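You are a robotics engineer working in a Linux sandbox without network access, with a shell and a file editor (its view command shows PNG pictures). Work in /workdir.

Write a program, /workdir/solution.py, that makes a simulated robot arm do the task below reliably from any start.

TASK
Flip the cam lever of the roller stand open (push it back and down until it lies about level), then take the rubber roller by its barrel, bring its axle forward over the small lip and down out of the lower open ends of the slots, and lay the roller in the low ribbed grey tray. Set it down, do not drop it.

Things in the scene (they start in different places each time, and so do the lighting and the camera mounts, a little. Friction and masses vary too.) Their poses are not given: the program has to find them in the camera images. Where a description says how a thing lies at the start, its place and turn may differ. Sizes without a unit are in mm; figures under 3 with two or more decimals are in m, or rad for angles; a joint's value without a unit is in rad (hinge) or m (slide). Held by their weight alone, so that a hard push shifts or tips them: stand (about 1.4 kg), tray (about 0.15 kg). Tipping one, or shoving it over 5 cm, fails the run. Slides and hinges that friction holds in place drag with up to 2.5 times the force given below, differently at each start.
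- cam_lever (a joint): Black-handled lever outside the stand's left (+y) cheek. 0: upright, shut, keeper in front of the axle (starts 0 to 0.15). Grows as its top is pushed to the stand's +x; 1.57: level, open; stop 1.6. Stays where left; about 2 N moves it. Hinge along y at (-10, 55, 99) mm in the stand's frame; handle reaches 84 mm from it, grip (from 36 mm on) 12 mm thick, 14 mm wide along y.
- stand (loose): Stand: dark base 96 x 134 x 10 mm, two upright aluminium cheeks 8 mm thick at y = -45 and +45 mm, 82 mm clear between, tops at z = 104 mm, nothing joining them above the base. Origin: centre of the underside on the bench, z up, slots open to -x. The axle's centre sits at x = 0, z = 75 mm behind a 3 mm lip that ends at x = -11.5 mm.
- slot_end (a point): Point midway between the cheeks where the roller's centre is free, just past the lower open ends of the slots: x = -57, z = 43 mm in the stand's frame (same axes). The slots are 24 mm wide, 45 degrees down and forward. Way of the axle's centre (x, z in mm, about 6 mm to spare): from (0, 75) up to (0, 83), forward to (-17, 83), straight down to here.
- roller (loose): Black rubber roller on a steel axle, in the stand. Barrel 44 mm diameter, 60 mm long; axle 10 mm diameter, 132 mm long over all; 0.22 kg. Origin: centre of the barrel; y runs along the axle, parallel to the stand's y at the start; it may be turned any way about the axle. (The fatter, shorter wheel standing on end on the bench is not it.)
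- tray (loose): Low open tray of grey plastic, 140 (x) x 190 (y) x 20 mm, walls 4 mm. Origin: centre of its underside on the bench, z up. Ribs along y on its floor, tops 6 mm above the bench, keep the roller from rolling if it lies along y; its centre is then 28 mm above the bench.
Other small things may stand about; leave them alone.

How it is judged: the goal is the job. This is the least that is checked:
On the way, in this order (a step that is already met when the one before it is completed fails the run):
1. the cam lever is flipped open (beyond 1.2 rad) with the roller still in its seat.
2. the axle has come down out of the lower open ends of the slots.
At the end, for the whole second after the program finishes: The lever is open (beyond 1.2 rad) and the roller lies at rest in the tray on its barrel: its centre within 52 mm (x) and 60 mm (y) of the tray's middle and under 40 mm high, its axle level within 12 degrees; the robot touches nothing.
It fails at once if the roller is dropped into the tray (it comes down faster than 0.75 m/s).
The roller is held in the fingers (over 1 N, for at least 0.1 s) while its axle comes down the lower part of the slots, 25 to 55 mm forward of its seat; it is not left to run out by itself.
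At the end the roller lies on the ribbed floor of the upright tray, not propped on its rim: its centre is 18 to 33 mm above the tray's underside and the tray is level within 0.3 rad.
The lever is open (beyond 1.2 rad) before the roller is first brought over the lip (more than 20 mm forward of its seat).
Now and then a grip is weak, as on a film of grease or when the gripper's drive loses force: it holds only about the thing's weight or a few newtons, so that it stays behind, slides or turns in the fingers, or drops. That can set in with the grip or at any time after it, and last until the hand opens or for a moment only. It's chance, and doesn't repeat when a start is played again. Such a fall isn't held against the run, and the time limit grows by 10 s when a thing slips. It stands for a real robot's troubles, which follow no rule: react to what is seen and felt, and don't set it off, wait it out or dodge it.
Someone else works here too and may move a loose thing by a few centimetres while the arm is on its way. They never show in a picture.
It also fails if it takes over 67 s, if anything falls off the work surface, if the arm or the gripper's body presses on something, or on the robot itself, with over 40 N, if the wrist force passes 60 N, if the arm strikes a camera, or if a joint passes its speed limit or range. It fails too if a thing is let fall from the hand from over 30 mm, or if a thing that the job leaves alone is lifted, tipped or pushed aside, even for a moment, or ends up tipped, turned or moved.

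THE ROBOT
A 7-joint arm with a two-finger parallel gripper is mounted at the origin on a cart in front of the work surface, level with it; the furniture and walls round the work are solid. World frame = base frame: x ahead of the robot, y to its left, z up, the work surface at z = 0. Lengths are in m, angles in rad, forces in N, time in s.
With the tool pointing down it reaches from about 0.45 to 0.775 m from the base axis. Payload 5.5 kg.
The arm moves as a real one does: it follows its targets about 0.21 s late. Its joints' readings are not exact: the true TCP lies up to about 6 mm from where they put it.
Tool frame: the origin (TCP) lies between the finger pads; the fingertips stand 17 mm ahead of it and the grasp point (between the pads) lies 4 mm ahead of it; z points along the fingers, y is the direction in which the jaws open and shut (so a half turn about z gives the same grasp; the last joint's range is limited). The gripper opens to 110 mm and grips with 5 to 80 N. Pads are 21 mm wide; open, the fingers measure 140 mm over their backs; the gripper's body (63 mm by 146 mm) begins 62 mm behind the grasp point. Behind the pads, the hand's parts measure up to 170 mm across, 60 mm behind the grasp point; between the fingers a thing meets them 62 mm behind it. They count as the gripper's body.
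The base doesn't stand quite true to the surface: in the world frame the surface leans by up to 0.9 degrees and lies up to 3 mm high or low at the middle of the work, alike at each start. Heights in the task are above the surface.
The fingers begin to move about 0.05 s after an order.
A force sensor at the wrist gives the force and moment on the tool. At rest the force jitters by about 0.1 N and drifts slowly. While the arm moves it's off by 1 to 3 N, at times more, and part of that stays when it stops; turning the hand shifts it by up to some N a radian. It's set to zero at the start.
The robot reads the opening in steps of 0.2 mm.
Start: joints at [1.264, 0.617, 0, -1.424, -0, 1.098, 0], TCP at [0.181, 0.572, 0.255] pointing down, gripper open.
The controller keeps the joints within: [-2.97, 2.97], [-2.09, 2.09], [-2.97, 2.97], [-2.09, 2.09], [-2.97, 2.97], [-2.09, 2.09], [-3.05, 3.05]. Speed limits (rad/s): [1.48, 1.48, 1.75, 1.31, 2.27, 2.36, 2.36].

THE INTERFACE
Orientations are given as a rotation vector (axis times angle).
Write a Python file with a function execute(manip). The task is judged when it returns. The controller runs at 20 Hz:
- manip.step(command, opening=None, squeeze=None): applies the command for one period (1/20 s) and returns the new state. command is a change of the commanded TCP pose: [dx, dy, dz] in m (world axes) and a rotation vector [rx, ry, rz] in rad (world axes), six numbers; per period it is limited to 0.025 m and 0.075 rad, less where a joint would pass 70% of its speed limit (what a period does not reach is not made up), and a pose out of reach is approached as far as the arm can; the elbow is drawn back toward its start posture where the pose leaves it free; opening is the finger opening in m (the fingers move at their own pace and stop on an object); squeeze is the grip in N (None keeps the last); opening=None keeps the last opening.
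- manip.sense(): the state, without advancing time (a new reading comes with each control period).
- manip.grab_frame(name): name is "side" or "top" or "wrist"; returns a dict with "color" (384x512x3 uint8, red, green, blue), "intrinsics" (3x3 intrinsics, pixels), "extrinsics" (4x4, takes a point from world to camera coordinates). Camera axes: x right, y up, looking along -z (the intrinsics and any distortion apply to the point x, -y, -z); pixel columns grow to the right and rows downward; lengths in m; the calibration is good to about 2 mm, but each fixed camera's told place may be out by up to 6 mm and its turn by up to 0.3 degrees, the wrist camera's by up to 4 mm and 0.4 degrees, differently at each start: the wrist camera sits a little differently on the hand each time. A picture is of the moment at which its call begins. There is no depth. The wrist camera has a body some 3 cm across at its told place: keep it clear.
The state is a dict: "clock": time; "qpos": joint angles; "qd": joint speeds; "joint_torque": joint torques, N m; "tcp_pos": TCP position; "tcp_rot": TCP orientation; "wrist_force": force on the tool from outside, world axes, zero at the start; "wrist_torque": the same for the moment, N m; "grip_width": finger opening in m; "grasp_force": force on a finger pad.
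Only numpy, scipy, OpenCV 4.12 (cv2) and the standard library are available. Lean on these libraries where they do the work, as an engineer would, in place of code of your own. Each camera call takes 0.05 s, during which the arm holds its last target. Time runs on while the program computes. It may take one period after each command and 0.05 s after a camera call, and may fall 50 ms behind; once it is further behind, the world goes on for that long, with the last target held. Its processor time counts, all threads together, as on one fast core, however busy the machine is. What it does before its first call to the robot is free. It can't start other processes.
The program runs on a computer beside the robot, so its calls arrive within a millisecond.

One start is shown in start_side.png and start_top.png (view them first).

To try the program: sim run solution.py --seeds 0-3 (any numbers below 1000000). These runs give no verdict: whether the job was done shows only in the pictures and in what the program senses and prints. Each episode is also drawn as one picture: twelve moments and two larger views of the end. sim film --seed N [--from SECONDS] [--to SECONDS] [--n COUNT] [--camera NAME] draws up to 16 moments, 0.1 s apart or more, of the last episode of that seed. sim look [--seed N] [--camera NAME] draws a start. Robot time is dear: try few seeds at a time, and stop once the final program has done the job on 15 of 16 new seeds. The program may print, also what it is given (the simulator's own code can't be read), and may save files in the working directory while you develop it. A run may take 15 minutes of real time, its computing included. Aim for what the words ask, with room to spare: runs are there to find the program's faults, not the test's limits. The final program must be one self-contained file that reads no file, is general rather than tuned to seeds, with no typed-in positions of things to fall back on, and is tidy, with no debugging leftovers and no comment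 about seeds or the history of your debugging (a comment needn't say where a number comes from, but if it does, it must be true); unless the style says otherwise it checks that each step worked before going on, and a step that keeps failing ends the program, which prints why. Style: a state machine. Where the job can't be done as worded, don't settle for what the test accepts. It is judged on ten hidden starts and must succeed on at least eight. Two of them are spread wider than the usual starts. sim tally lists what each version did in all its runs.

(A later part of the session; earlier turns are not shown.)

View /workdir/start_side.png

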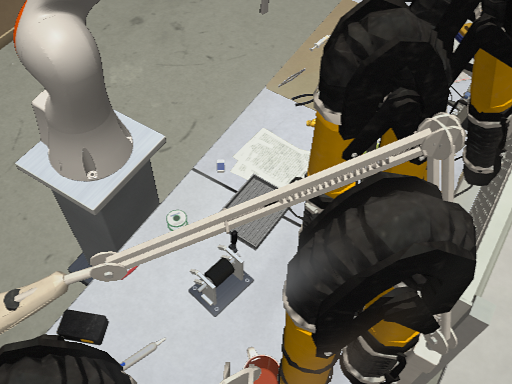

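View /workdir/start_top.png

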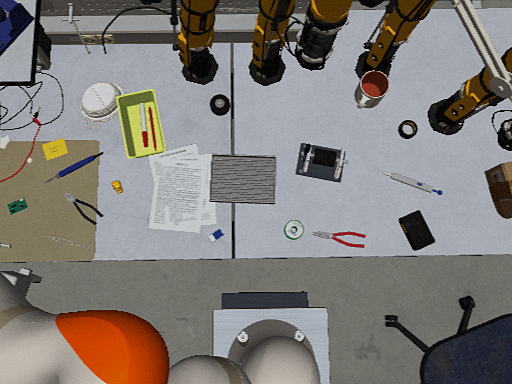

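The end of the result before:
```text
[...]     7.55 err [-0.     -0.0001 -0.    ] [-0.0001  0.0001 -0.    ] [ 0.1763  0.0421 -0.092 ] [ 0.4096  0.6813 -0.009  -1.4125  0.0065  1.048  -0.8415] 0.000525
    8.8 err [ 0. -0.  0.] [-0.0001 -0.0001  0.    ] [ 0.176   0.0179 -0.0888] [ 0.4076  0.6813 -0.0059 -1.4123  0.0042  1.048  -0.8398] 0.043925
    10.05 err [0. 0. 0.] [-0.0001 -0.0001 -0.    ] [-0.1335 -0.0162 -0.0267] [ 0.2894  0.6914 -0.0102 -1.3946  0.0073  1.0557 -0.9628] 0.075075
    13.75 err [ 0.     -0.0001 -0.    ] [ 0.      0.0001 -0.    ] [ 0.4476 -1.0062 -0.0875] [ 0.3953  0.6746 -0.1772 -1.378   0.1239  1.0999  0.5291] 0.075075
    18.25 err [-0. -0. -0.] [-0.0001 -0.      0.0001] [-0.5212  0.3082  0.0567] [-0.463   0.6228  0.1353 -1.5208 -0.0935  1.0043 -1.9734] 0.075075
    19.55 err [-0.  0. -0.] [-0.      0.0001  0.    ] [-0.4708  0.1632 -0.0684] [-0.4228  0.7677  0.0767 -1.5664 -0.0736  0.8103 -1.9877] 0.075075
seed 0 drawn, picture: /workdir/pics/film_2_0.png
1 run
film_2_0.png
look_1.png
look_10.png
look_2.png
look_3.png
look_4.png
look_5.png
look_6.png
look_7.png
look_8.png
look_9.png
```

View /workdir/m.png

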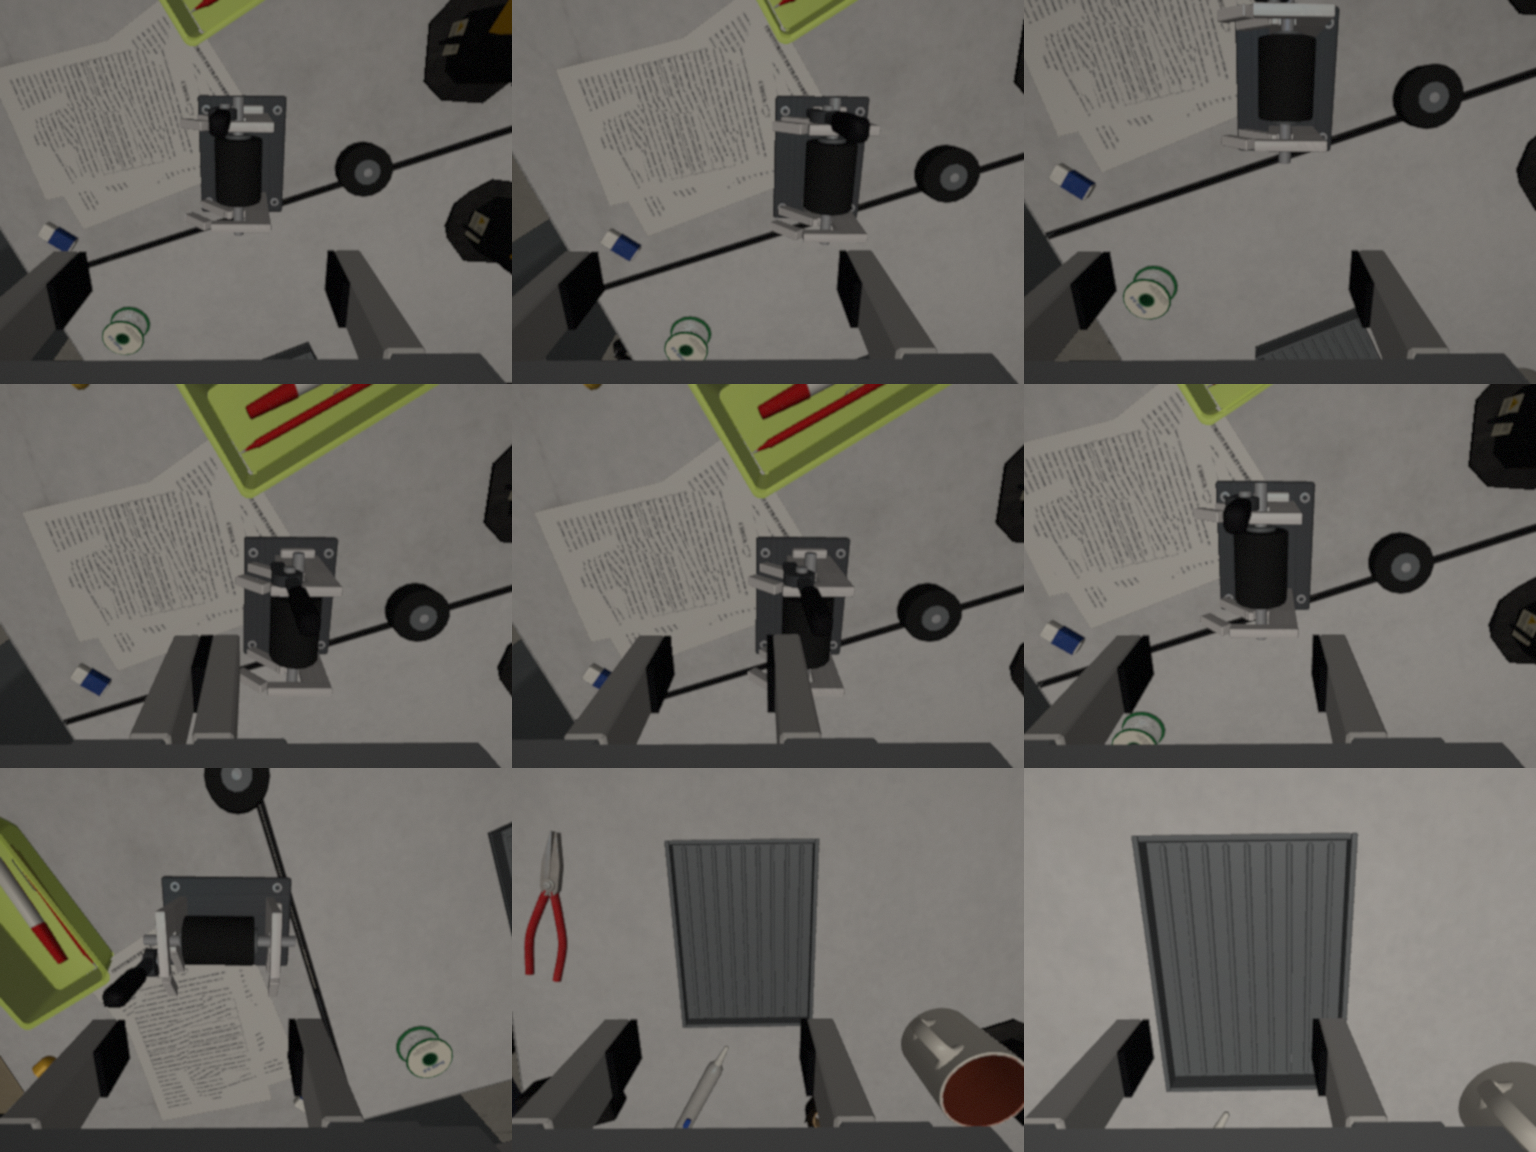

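```bash
cd /workdir; python3 -c "
import cv2,numpy as np,pickle
f,fr,log=pickle.load(open('d/p1.pkl','rb'))
cs=[(240,165),(310,165),(262,80),(290,225),(240,175),(215,165)]
ims=[]
for i,(u,v) in zip((0,1,2,3,5,6),cs):
    im=fr[i][0]['color'][max(v-90,0):max(v-90,0)+180,u-80:u+80,::-1]
    ims.append(cv2.resize((255*(im/180.).clip(0,1)**.7).astype('uint8'),None,fx=4,fy=4,interpolation=cv2.INTER_CUBIC))
cv2.imwrite('m.png',np.vstack([np.hstack(ims[i:i+3]) for i in (0,3)]))
from scipy.spatial.transform import Rotation as R
np.set_printoptions(precision=4,suppress=True)
for w,s,t in fr:
    T=np.linalg.inv(w['extrinsics']);Rt=R.from_rotvec(s['tcp_rot']).as_matrix()
    print(Rt.T@(T[:3,3]-s['tcp_pos']),R.from_matrix(Rt.T@T[:3,:3]).as_rotvec())
"
```

View /workdir/m.png

View /workdir/pics/film_2_0.png

```text
[-0.0809 -0.0214 -0.1215] [ 2.0489 -2.0474 -0.3295]
[-0.0809 -0.0214 -0.1215] [ 2.0489 -2.0474 -0.3295]
[-0.081  -0.0214 -0.1215] [ 2.0489 -2.0475 -0.3295]
[-0.0809 -0.0214 -0.1216] [ 2.049  -2.0475 -0.3295]
[-0.0809 -0.0214 -0.1215] [ 2.049  -2.0473 -0.3296]
[-0.0809 -0.0214 -0.1215] [ 2.0489 -2.0475 -0.3296]
[-0.0809 -0.0214 -0.1215] [ 2.0489 -2.0475 -0.3296]
[-0.0809 -0.0214 -0.1215] [ 2.0489 -2.0475 -0.3295]
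[-0.0809 -0.0214 -0.1215] [ 2.049  -2.0474 -0.3296]
```

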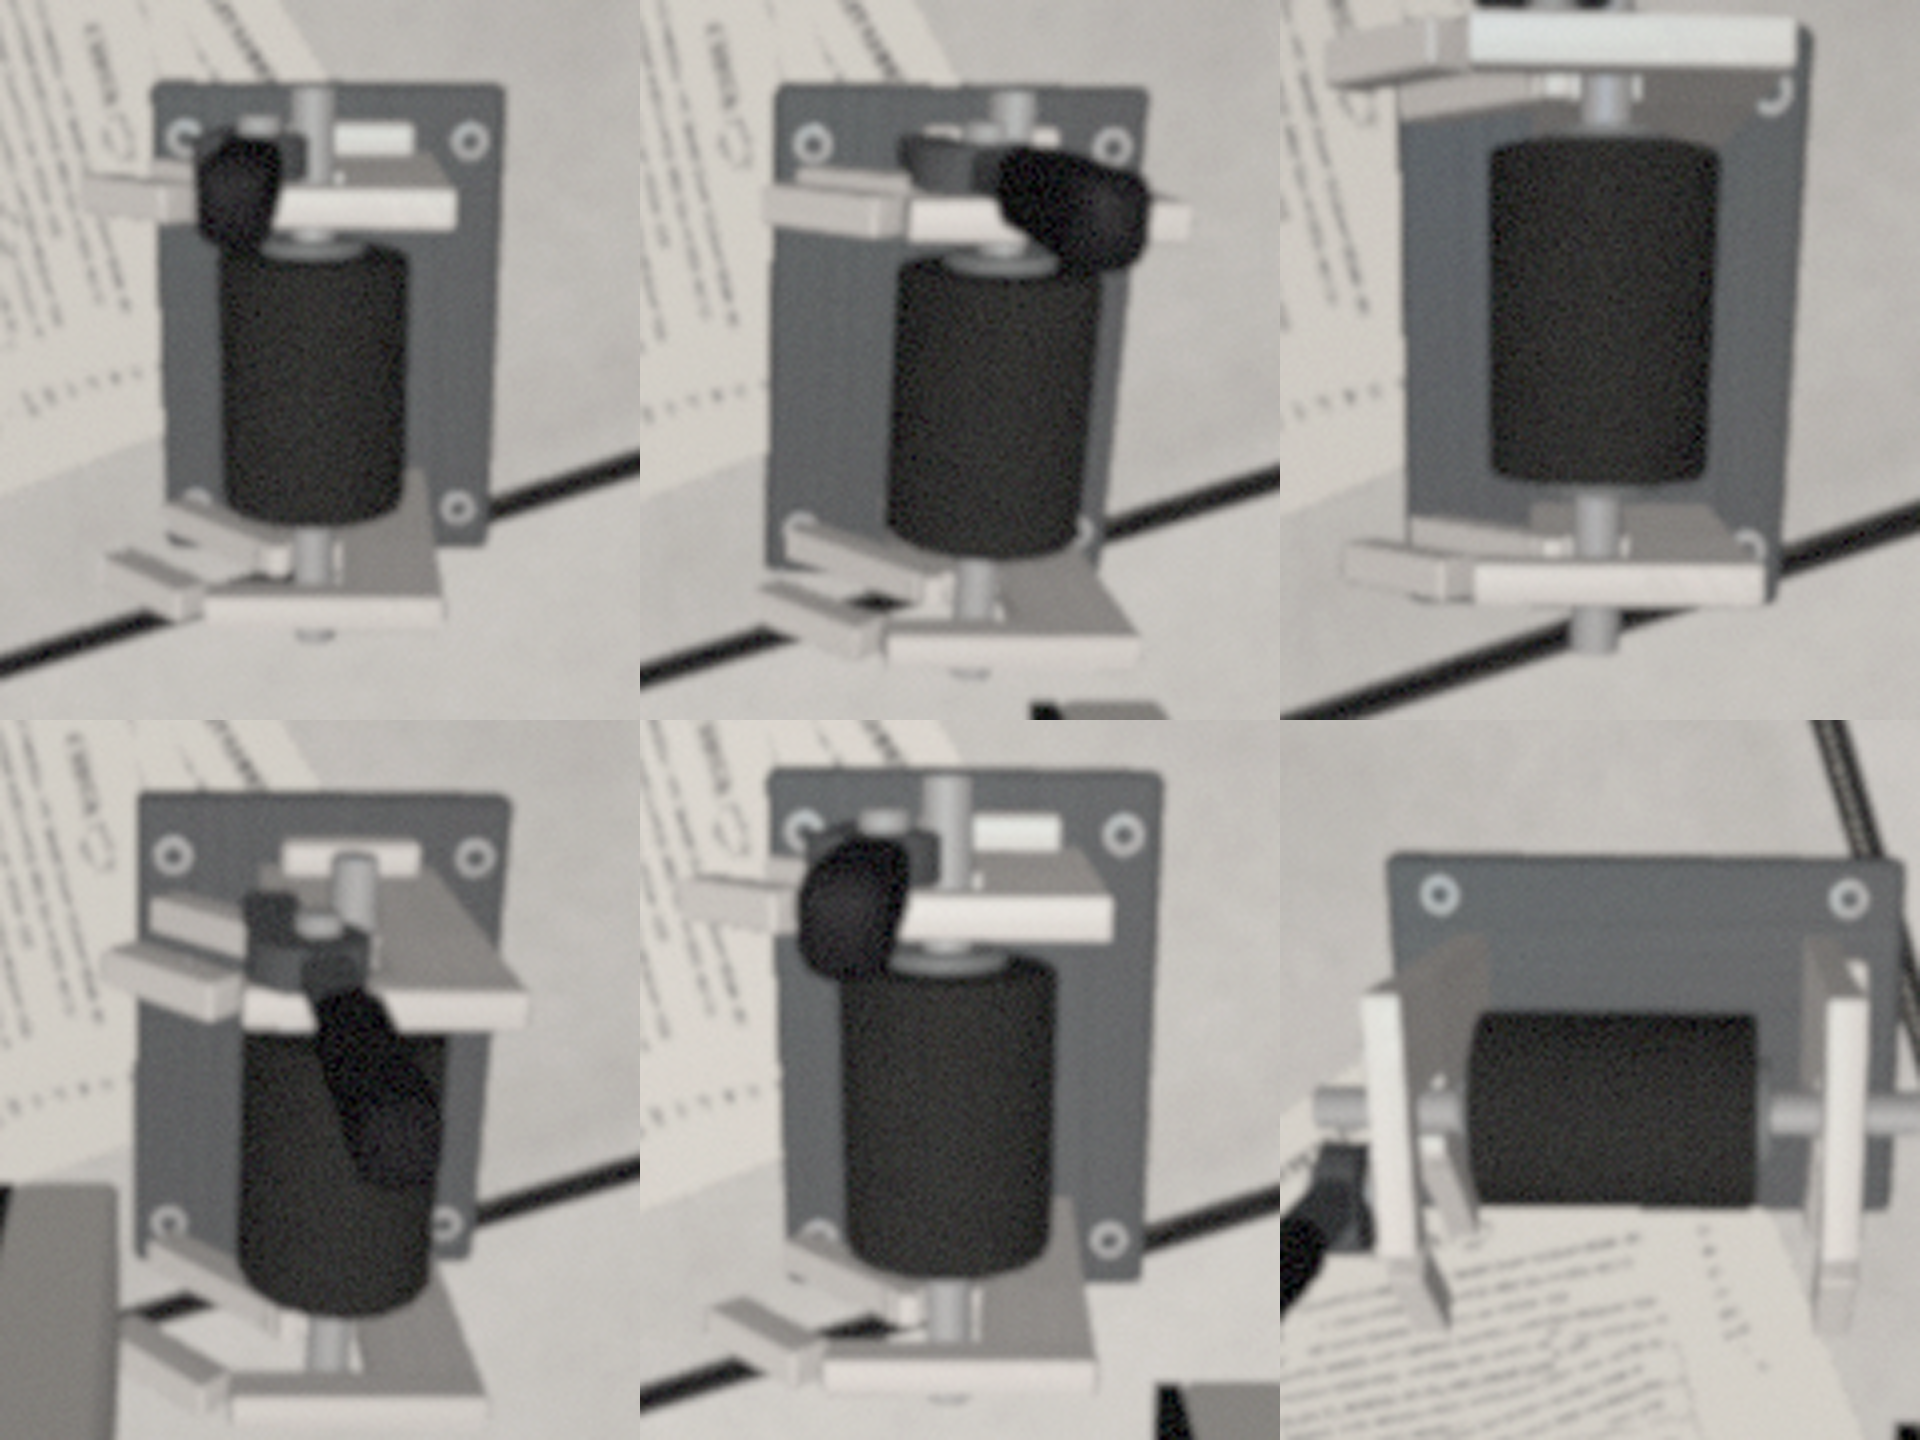

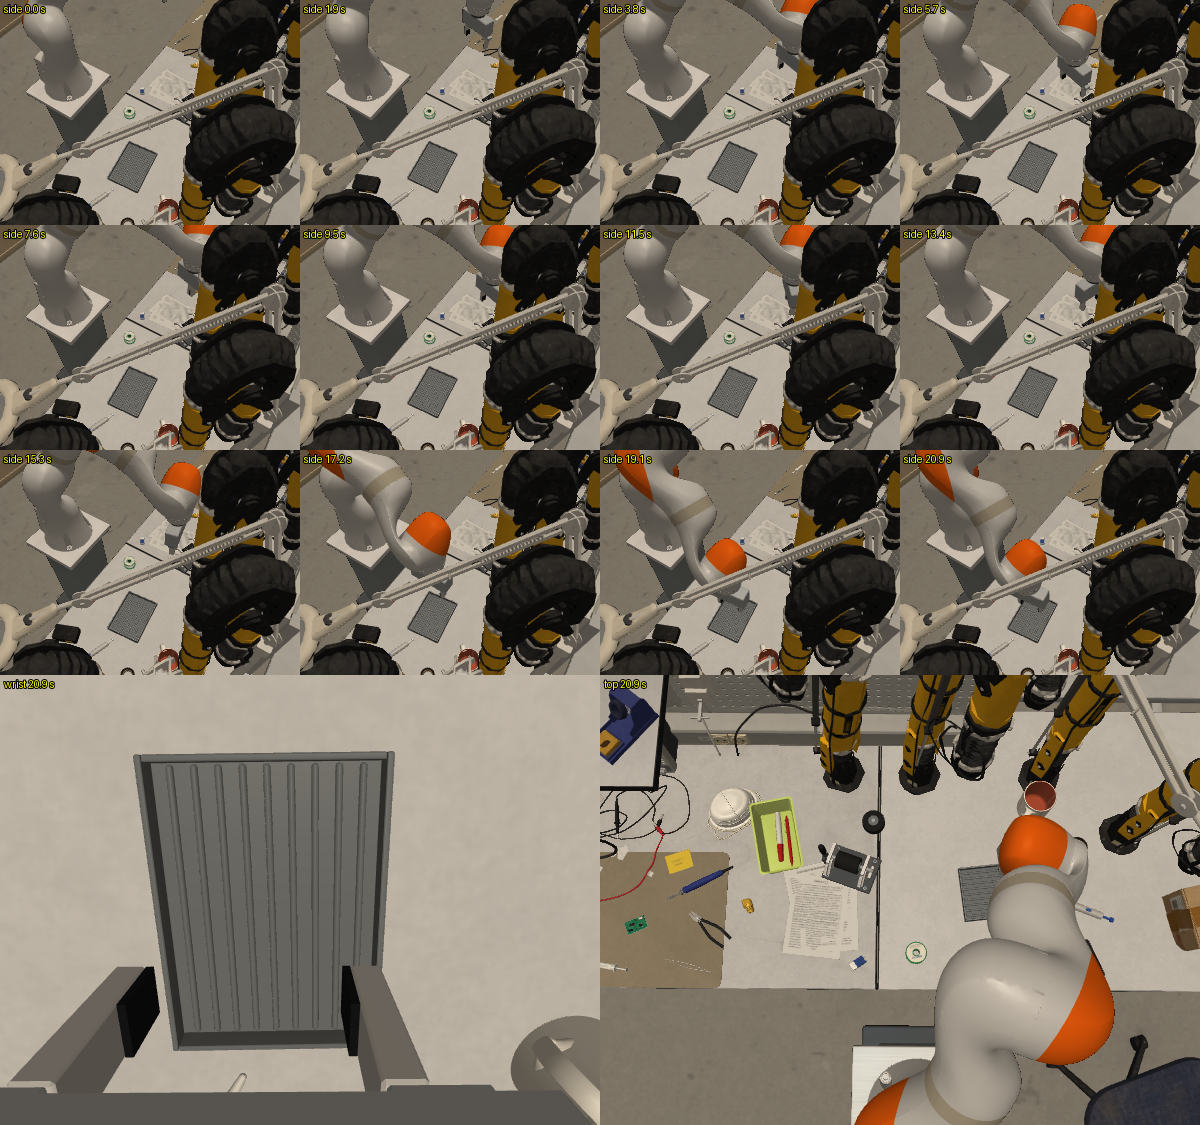

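```bash
cd /workdir; cat > t0.py <<'E'
import cv2,numpy as np,pickle
from scipy.spatial.transform import Rotation as R
f,fr,log=pickle.load(open('d/p1.pkl','rb'))
p0=pickle.load(open('d/p0.pkl','rb'))
def proj(w,P):
    c=P@w['extrinsics'][:3,:3].T+w['extrinsics'][:3,3];K=w['intrinsics']
    return np.c_[K[0,0]*c[:,0]/-c[:,2]+K[0,2],K[1,1]*c[:,1]/c[:,2]+K[1,2]]
ims=[]
for w,s in ((p0['wrist'],p0['s']),fr[7][:2],fr[3][:2]):
    im=cv2.resize((255*(w['color'][230:384,20:420,::-1]/150.).clip(0,1)**.7).astype('uint8'),None,fx=4,fy=4,interpolation=cv2.INTER_CUBIC)
    for sg in(1,-1):
        y=sg*s['grip_width']/2
        P=R.from_rotvec(s['tcp_rot']).apply([[-.0105,y,.017],[.0105,y,.017],[.0105,y,-.009],[-.0105,y,-.009]])+s['tcp_pos']
        cv2.polylines(im,[((proj(w,P)-[20,230]+.5)*4).astype(int)],True,(0,255,0))
    ims.append(im)
cv2.imwrite('m.png',np.vstack(ims))
E
python3 t0.py
```

View /workdir/m.png

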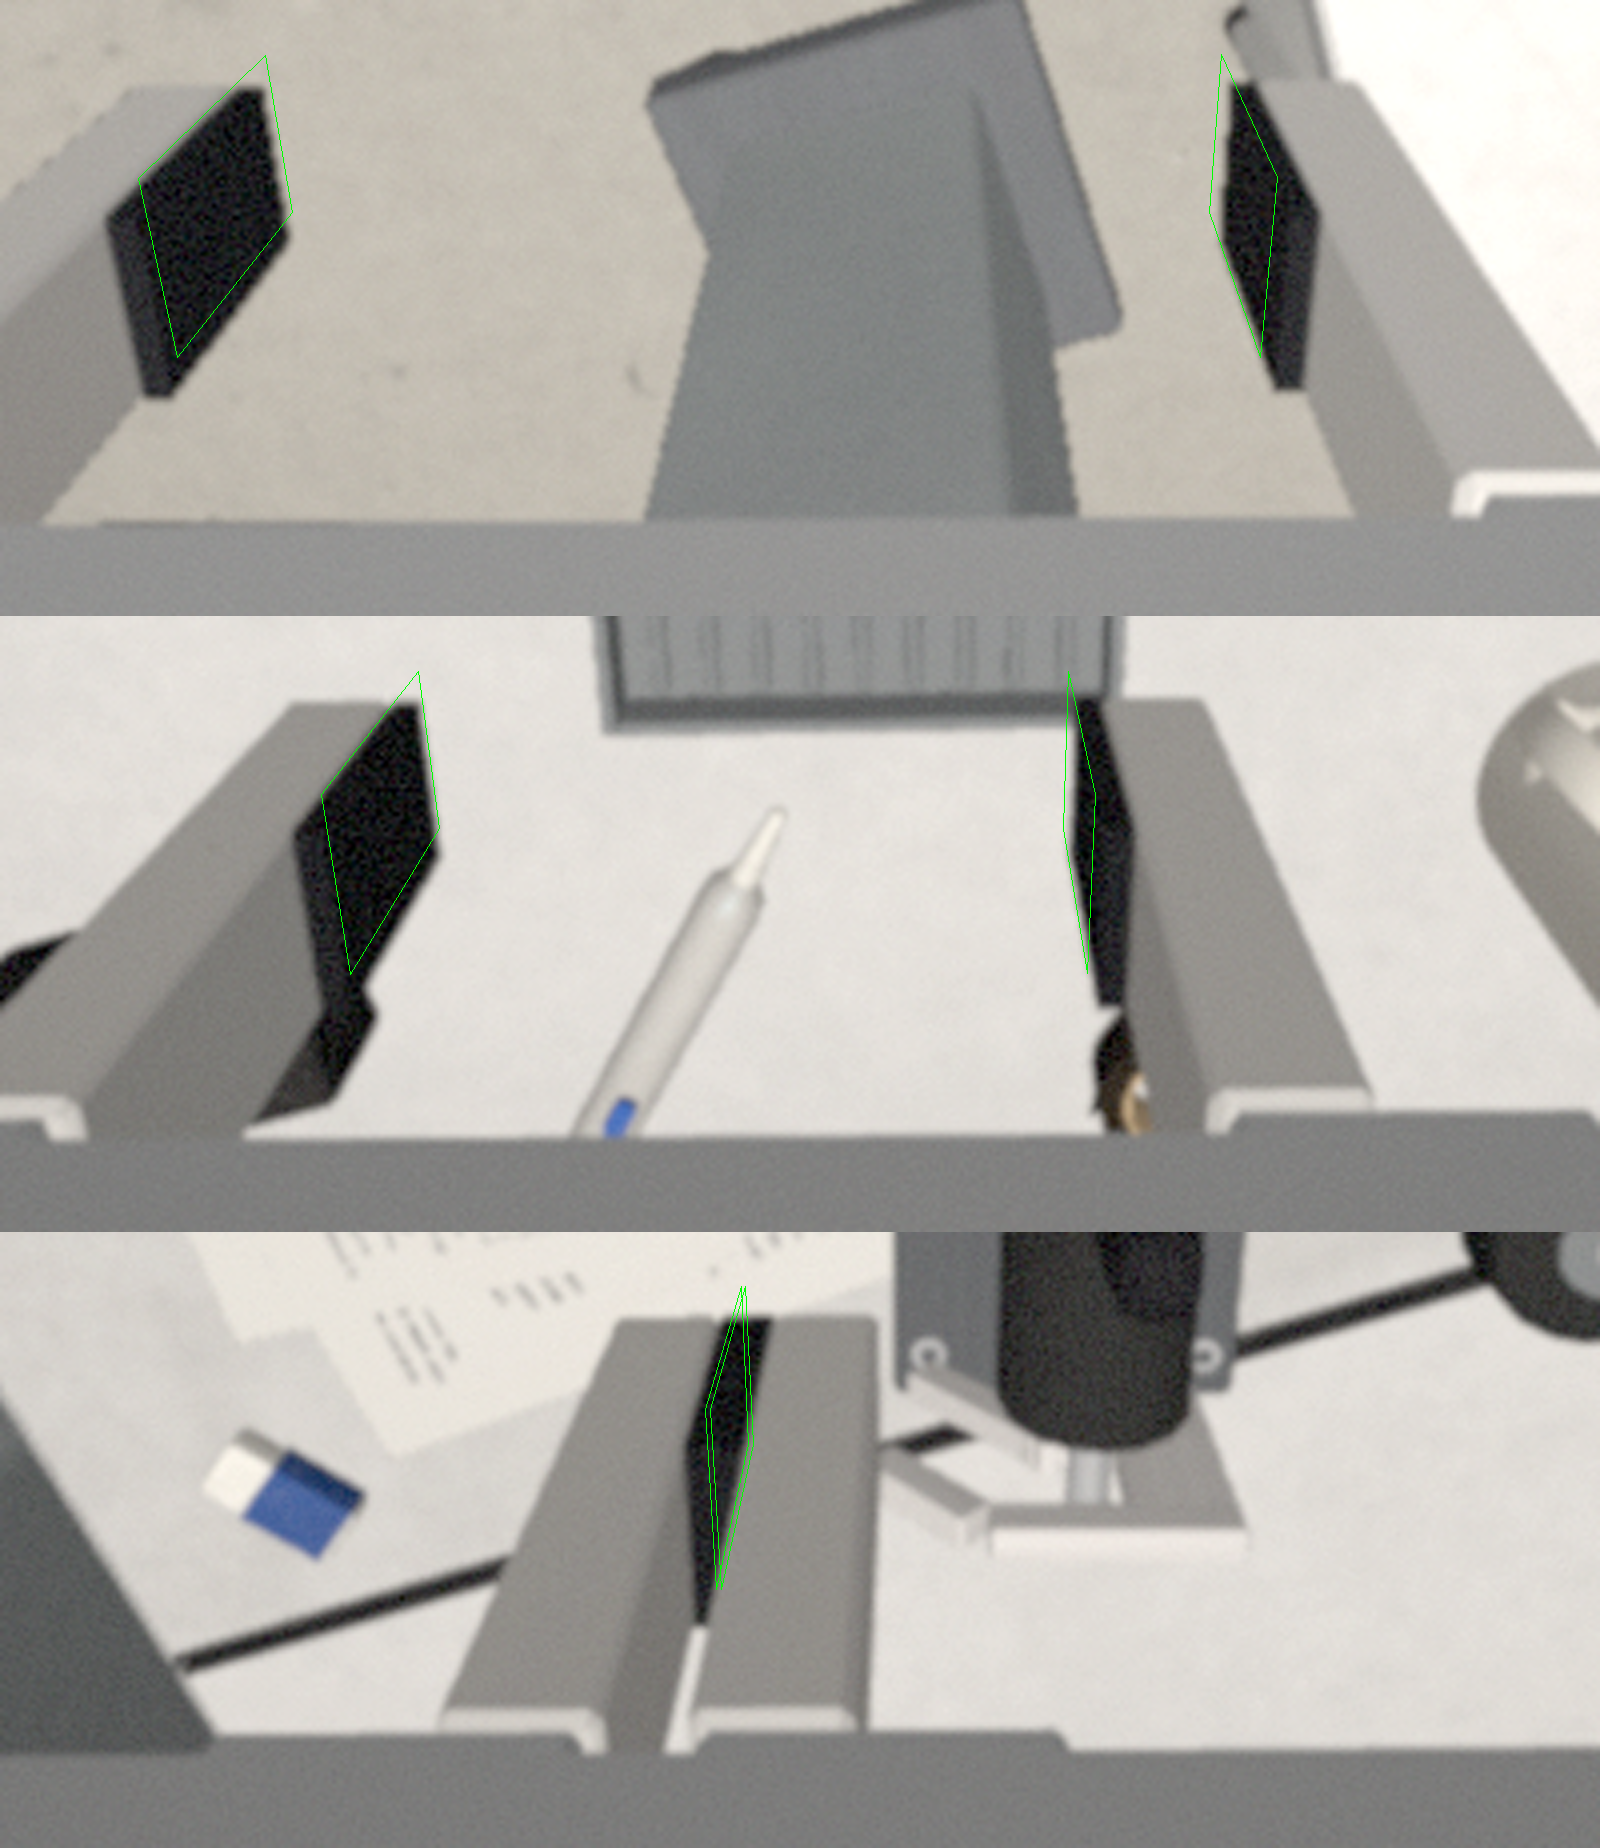

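```bash
cd /workdir; cat > vis.py <<'E'
import itertools
from collections import namedtuple

import cv2
import numpy as np
from scipy.ndimage import map_coordinates
from scipy.optimize import least_squares
from scipy.spatial.transform import Rotation

cv2.setNumThreads(1)
MM = 1e-3

# ---------------------------------------------------------------- models
# A model is a list of convex parts, nearest to a camera above first. A pose is
# [x, y, z, roll, pitch, yaw]. `shade` says how a part's outline looks.
Part = namedtuple("Part", "corners shade")
DARK, LIGHT, EITHER, HIDES_ONLY = "dark", "light", "either", "hides only"


def box(xs, ys, zs):
    """Corners (m) of a box whose limits are given in mm."""
    return MM * np.array(list(itertools.product(xs, ys, zs)), float)


def prism(outline, ys):
    """Corners (m) of an x-z outline drawn out along y, both given in mm."""
    return MM * np.array([(x, y, z) for x, z in outline for y in ys], float)


def cylinder(radius, ys, height=0.0):
    turn = np.linspace(0, 2 * np.pi, 32, endpoint=False)
    return prism(np.c_[radius * np.cos(turn), height + radius * np.sin(turn)], ys)


def rotation(pose):
    return Rotation.from_euler("xyz", pose[3:])


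def to_world(pose, points):
    return rotation(pose).apply(points) + pose[:3]


def to_local(pose, points):
    return rotation(pose).inv().apply(points - pose[:3])


HINGE = MM * np.array([-10.0, 55.0, 99.0])
CHEEKS = ((41, 49), (-49, -41))


def lever_handle(angle, start=36):
    return Rotation.from_euler("y", angle).apply(box((-6, 6), (-7, 7), (start, 84))) + HINGE


def stand_model(lever_angle, seated=True):
    parts = [Part(lever_handle(lever_angle, start=-10), HIDES_ONLY)]
    parts += [Part(prism([(-24, 104), (-60, 68), (-54, 62), (-22, 95)], ys), HIDES_ONLY) for ys in CHEEKS]
    parts += [Part(box((-22, 30), ys, (104,)), LIGHT) for ys in CHEEKS]
    if seated:
        parts += [Part(cylinder(22, (-30, 30), 75), DARK), Part(cylinder(5, (-66, 66), 75), HIDES_ONLY)]
    parts += [Part(box((-46, 30), ys, (10, 104)), HIDES_ONLY) for ys in CHEEKS]
    return parts + [Part(box((-48, 48), (-67, 67), (0, 10)), DARK)]


ROLLER = [Part(cylinder(5, (30, 66)), HIDES_ONLY), Part(cylinder(22, (-30, 30)), DARK)]
TRAY = [Part(box((-70, 70), (-95, 95), (0, 20)), EITHER)]


def pad_model(width):
    half = width / MM / 2
    return [Part(box((-10.5, 10.5), (s * half, s * (half + PAD[0])), (PAD[1], 17)), DARK) for s in (1, -1)]
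PAD=[3,-9]

def hand_model(width):
    half = width / MM / 2
    fingers = [box((-11, 11), (s * half, s * (half + 15)), (-58, 17)) for s in (1, -1)]
    return fingers + [box((-33, 33), (-85, 85), (-90, -55))]


# ---------------------------------------------------------------- vision
Fit = namedtuple("Fit", "pose support count")


class View:
    """One picture with its camera; fits models to the edges in it."""

    def __init__(self, frame, shift=(0, 0, 0)):
        self.raw = frame["color"]
        self.level = np.log(cv2.GaussianBlur(frame["color"].astype(np.float32).mean(axis=2), (0, 0), 0.7) + 20)
        turn, place = frame["extrinsics"][:3, :3], frame["extrinsics"][:3, 3]
        self.matrix = frame["intrinsics"] @ np.diag([1, -1, -1]) @ np.c_[turn, place - turn @ shift]
        self.blocked = np.zeros(self.level.shape, np.uint8)

    def project(self, points):
        rays = points @ self.matrix[:, :3].T + self.matrix[:, 3]
        return rays[..., :2] / np.maximum(rays[..., 2:], 1e-3)

    def sample(self, pixels):
        return map_coordinates(self.level, [pixels[..., 1], pixels[..., 0]], order=1, mode="nearest")

    def cover(self, mask, points):
        hull = cv2.convexHull(np.rint(self.project(points)).astype(np.int32))
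        cv2.fillConvexPoly(mask, hull, 1)
        cv2.polylines(mask, [hull], True, 1, 3)

    def in_sight(self, pixels, mask):
        u, v = np.rint(pixels).astype(int).T
        rows, cols = mask.shape
        inside = (u > 2) & (v > 2) & (u < cols - 3) & (v < rows - 3)
        return inside & (mask[v.clip(0, rows - 1), u.clip(0, cols - 1)] == 0)

    def outline(self, model, pose, spacing=2.5):
        """Visible outline points (model frame), their outward image normals and their shades."""
        mask = self.blocked.copy()
        points, normals, shades = [], [], []
        for part in model:
            world = to_world(pose, part.corners)
            if part.shade != HIDES_ONLY:
                pixels = self.project(world)
                ring = cv2.convexHull(pixels.astype(np.float32), returnPoints=False).ravel()
                ring = np.append(ring, ring[0])
                sides = np.diff(pixels[ring], axis=0)
                lengths = np.linalg.norm(sides, axis=1)
                ends = np.r_[0, np.cumsum(lengths)]
                along = np.arange(spacing / 2, ends[-1], max(spacing, ends[-1] / 250))
                side = np.searchsorted(ends, along) - 1
                share = ((along - ends[side]) / lengths[side])[:, None]
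                local = part.corners[ring[side]] * (1 - share) + part.corners[ring[side + 1]] * share
                seen = self.in_sight(self.project(to_world(pose, local)), mask)
                points.append(local[seen])
                normals.append((sides[side][:, ::-1] * [1, -1] / lengths[side, None])[seen])
                shades.append(np.full(seen.sum(), {DARK: 1, LIGHT: -1, EITHER: 0}[part.shade]))
            self.cover(mask, world)
        return np.vstack(points), np.vstack(normals), np.concatenate(shades)

    def edges(self, pixels, normals, shades, reach):
        """Offset (pixels, along the normal) and strength of the best edge near each point."""
        steps = np.arange(-reach - 1, reach + 1.01, 0.25)
        profile = self.sample(pixels[:, None] + steps[:, None] * normals[:, None])
        slope, steps = profile[:, 4:] - profile[:, :-4], steps[2:-2]
        slope = np.where(shades[:, None] == 0, np.abs(slope), slope * shades[:, None])
        # The log's slope peaks on an edge's dark side; the plain slope peaks on the edge.
        plain = np.exp(profile[:, 2:-2]) * slope
        peak = (plain[:, 1:-1] >= plain[:, :-2]) & (plain[:, 1:-1] >= plain[:, 2:])
        slope, steps = slope[:, 1:-1] * peak, steps[1:-1]
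        best = np.argmax(np.minimum(slope, 0.15) * np.exp(-0.5 * (steps / reach) ** 2), axis=1)
        return steps[best], slope[np.arange(len(best)), best]

    def fit(self, model, guess, spread, reaches=(6, 4, 2.5, 2)):
        """Refine a pose. `spread` is the expected error of each of its six numbers, 0 to hold one."""
        guess, spread = np.array(guess, float), np.array(spread, float)
        free = np.diag(spread)[spread > 0]
        change = np.zeros(len(free))
        for reach in reaches:
            pose = guess + change @ free
            points, normals, shades = self.outline(model, pose)
            if len(points) < 10:
                return Fit(pose, 0.0, 0)
            pixels = self.project(to_world(pose, points))
            offset, strength = self.edges(pixels, normals, shades, reach)
            found = strength > MIN_EDGE
            slopes = np.array([np.sum((self.project(to_world(pose + 1e-2 * axis, points)) - pixels) * normals, axis=1)
                               for axis in free]).T[found] * 1e2
            wanted = offset[found] + slopes @ change
            system = np.vstack([slopes, PRIOR * np.eye(len(free))])
            wanted = np.r_[wanted, np.zeros(len(free))]
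            change = least_squares(lambda c: system @ c - wanted, change, jac=lambda c: system.copy(),
                                   loss="cauchy", f_scale=reach / 4, max_nfev=12).x
        pose = guess + change @ free
        return Fit(pose, *self.support(model, pose))

    def support(self, model, pose):
        """Share of the visible outline that lies on an edge, and its number of points."""
        points, normals, shades = self.outline(model, pose)
        if len(points) < 10:
            return 0.0, 0
        offset, strength = self.edges(self.project(to_world(pose, points)), normals, shades, 1.5)
        return float(np.mean((np.abs(offset) <= 1) & (strength > MIN_EDGE))), len(points)
MIN_EDGE=0.03;PRIOR=1.5
E
cat > dbg.py <<'E'
from vis import *
import pickle
np.set_printoptions(precision=4,suppress=True,linewidth=170)
def draw(v,items,c=None,h=90,z=4):
    im=cv2.resize((255*(v.raw[...,::-1]/200.).clip(0,1)**.7).astype('uint8'),None,fx=z,fy=z,interpolation=cv2.INTER_CUBIC)
    for model,pose in items:
        p,n,s=v.outline(model,pose); px=v.project(to_world(pose,p))
        if len(p)==0: continue
        o,st=v.edges(px,n,s,1.5)
        for q,a,b in zip(px,o,st): cv2.circle(im,tuple(((q+.5)*z).astype(int)),1 if z<3 else 2,(0,255,0) if abs(a)<=1 and b>.03 else (0,0,255),-1)
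    if c is not None:
        u,w=(v.project(np.array(c))*z).astype(int); im=cv2.copyMakeBorder(im,*[h*z]*4,0); u=np.clip(u,0,512*z);w=np.clip(w,0,384*z); im=im[w:w+2*h*z,u:u+2*h*z]
    return im
def sheet(ims,n,name='m.png'):
    ims=list(ims)+[np.zeros_like(ims[0])]*(-len(ims)%n)
    cv2.imwrite(name,np.vstack([np.hstack(ims[i:i+n]) for i in range(0,len(ims),n)]))
def tool(s): return np.r_[s['tcp_pos'],Rotation.from_rotvec(s['tcp_rot']).as_euler('xyz')]
E
cat > t1.py <<'E'
from dbg import *
import vis,time
f,fr,log=pickle.load(open('d/p1.pkl','rb'))
p0=pickle.load(open('d/p0.pkl','rb'))
w,s=p0['wrist'],p0['s'];v=View(w);tp=tool(s)
for pad in ([3,-9],[3,-8],[3,-10],[2.5,-9],[3.5,-9],[2,-9]):
    vis.PAD[:]=pad
    F=v.fit(pad_model(s['grip_width']),tp,[.004]*3+[0]*3,(12,8,5,3,2,2));print(pad,to_local(tp,F.pose[:3])*1e3,F[1:])
vis.PAD[:]=[3,-9]
F=v.fit(pad_model(s['grip_width']),tp,[.004]*3+[0]*3,(12,8,5,3,2,2));d=to_local(tp,F.pose[:3])
cv2.imwrite('m2.png',draw(v,[(pad_model(s['grip_width']),F.pose)])[900:1400,:1700])
ims=[]
for w,s,_ in fr[:7]:
    tp=tool(s)
    print('   pad',to_local(tp,View(w).fit(pad_model(s['grip_width']),tp,[.004]*3+[0]*3,(12,8,5,3,2,2)).pose[:3])*1e3)
    v=View(w,-rotation(tp).apply(d))
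    for b in hand_model(s['grip_width']): v.cover(v.blocked,to_world(tp,b))
    t=time.time();M=stand_model(.08)
    F=v.fit(M,[.591,.172,0,0,0,-.33],[.02,.02,.006,.01,.01,.1],(12,8,5,3,2,2));print(F,time.time()-t)
    ims.append(draw(v,[(M,F.pose)],to_world(F.pose,[0,0,.06]),h=80))
sheet(ims[:4]+ims[5:],3)
E
python3 t1.py
```

View /workdir/m.png

View /workdir/m2.png

```text
[3, -9] [ 2.4805 -0.7135 -2.7514] (0.972972972972973, 148)
[3, -8] [ 2.4332 -0.7177 -3.5269] (0.958904109589041, 146)
[3, -10] [ 2.5378 -0.7426 -1.8409] (0.8533333333333334, 150)
[2.5, -9] [ 2.0348 -0.8729 -3.5286] (0.972972972972973, 148)
[3.5, -9] [ 3.1399 -0.5357 -1.8443] (0.8322147651006712, 149)
[2, -9] [ 1.5939 -1.0302 -4.4371] (0.8367346938775511, 147)
   pad [ 2.4539 -0.6922 -2.6893]
Fit(pose=array([ 0.6013,  0.1722, -0.0011, -0.0065, -0.0192, -0.3407]), support=0.7928571428571428, count=280) 0.029330730438232422
   pad [ 2.5068 -0.7122 -2.7192]
Fit(pose=array([ 0.6018,  0.172 , -0.0042,  0.018 , -0.0078, -0.3368]), support=0.7637130801687764, count=237) 0.03485465049743652
   pad [ 2.4213 -0.6732 -2.7281]
Fit(pose=array([ 0.6023,  0.1731, -0.0008,  0.0025, -0.0174, -0.3422]), support=0.8006644518272426, count=301) 0.03812265396118164
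   pad [16.0125  4.0772 22.6267]
Fit(pose=array([ 0.6008,  0.1714, -0.0016, -0.0065, -0.0095, -0.3386]), support=0.7743362831858407, count=226) 0.030795812606811523
   pad [ 2.9246 -0.7073 -2.0577]
Fit(pose=array([ 0.6012,  0.1708, -0.0039, -0.0032, -0.0141, -0.3399]), support=0.8461538461538461, count=182) 0.032184600830078125
   pad [ 2.7131 -0.6699 -2.2683]
Fit(pose=array([ 0.6017,  0.1721, -0.0013, -0.0038, -0.0197, -0.3404]), support=0.805111821086262, count=313) 0.03494977951049805
   pad [ 2.7632 -0.6982 -2.2983]
Fit(pose=array([ 0.603 ,  0.1746,  0.0005,  0.0087, -0.0135, -0.3424]), support=0.7949640287769785, count=278) 0.03949880599975586
```

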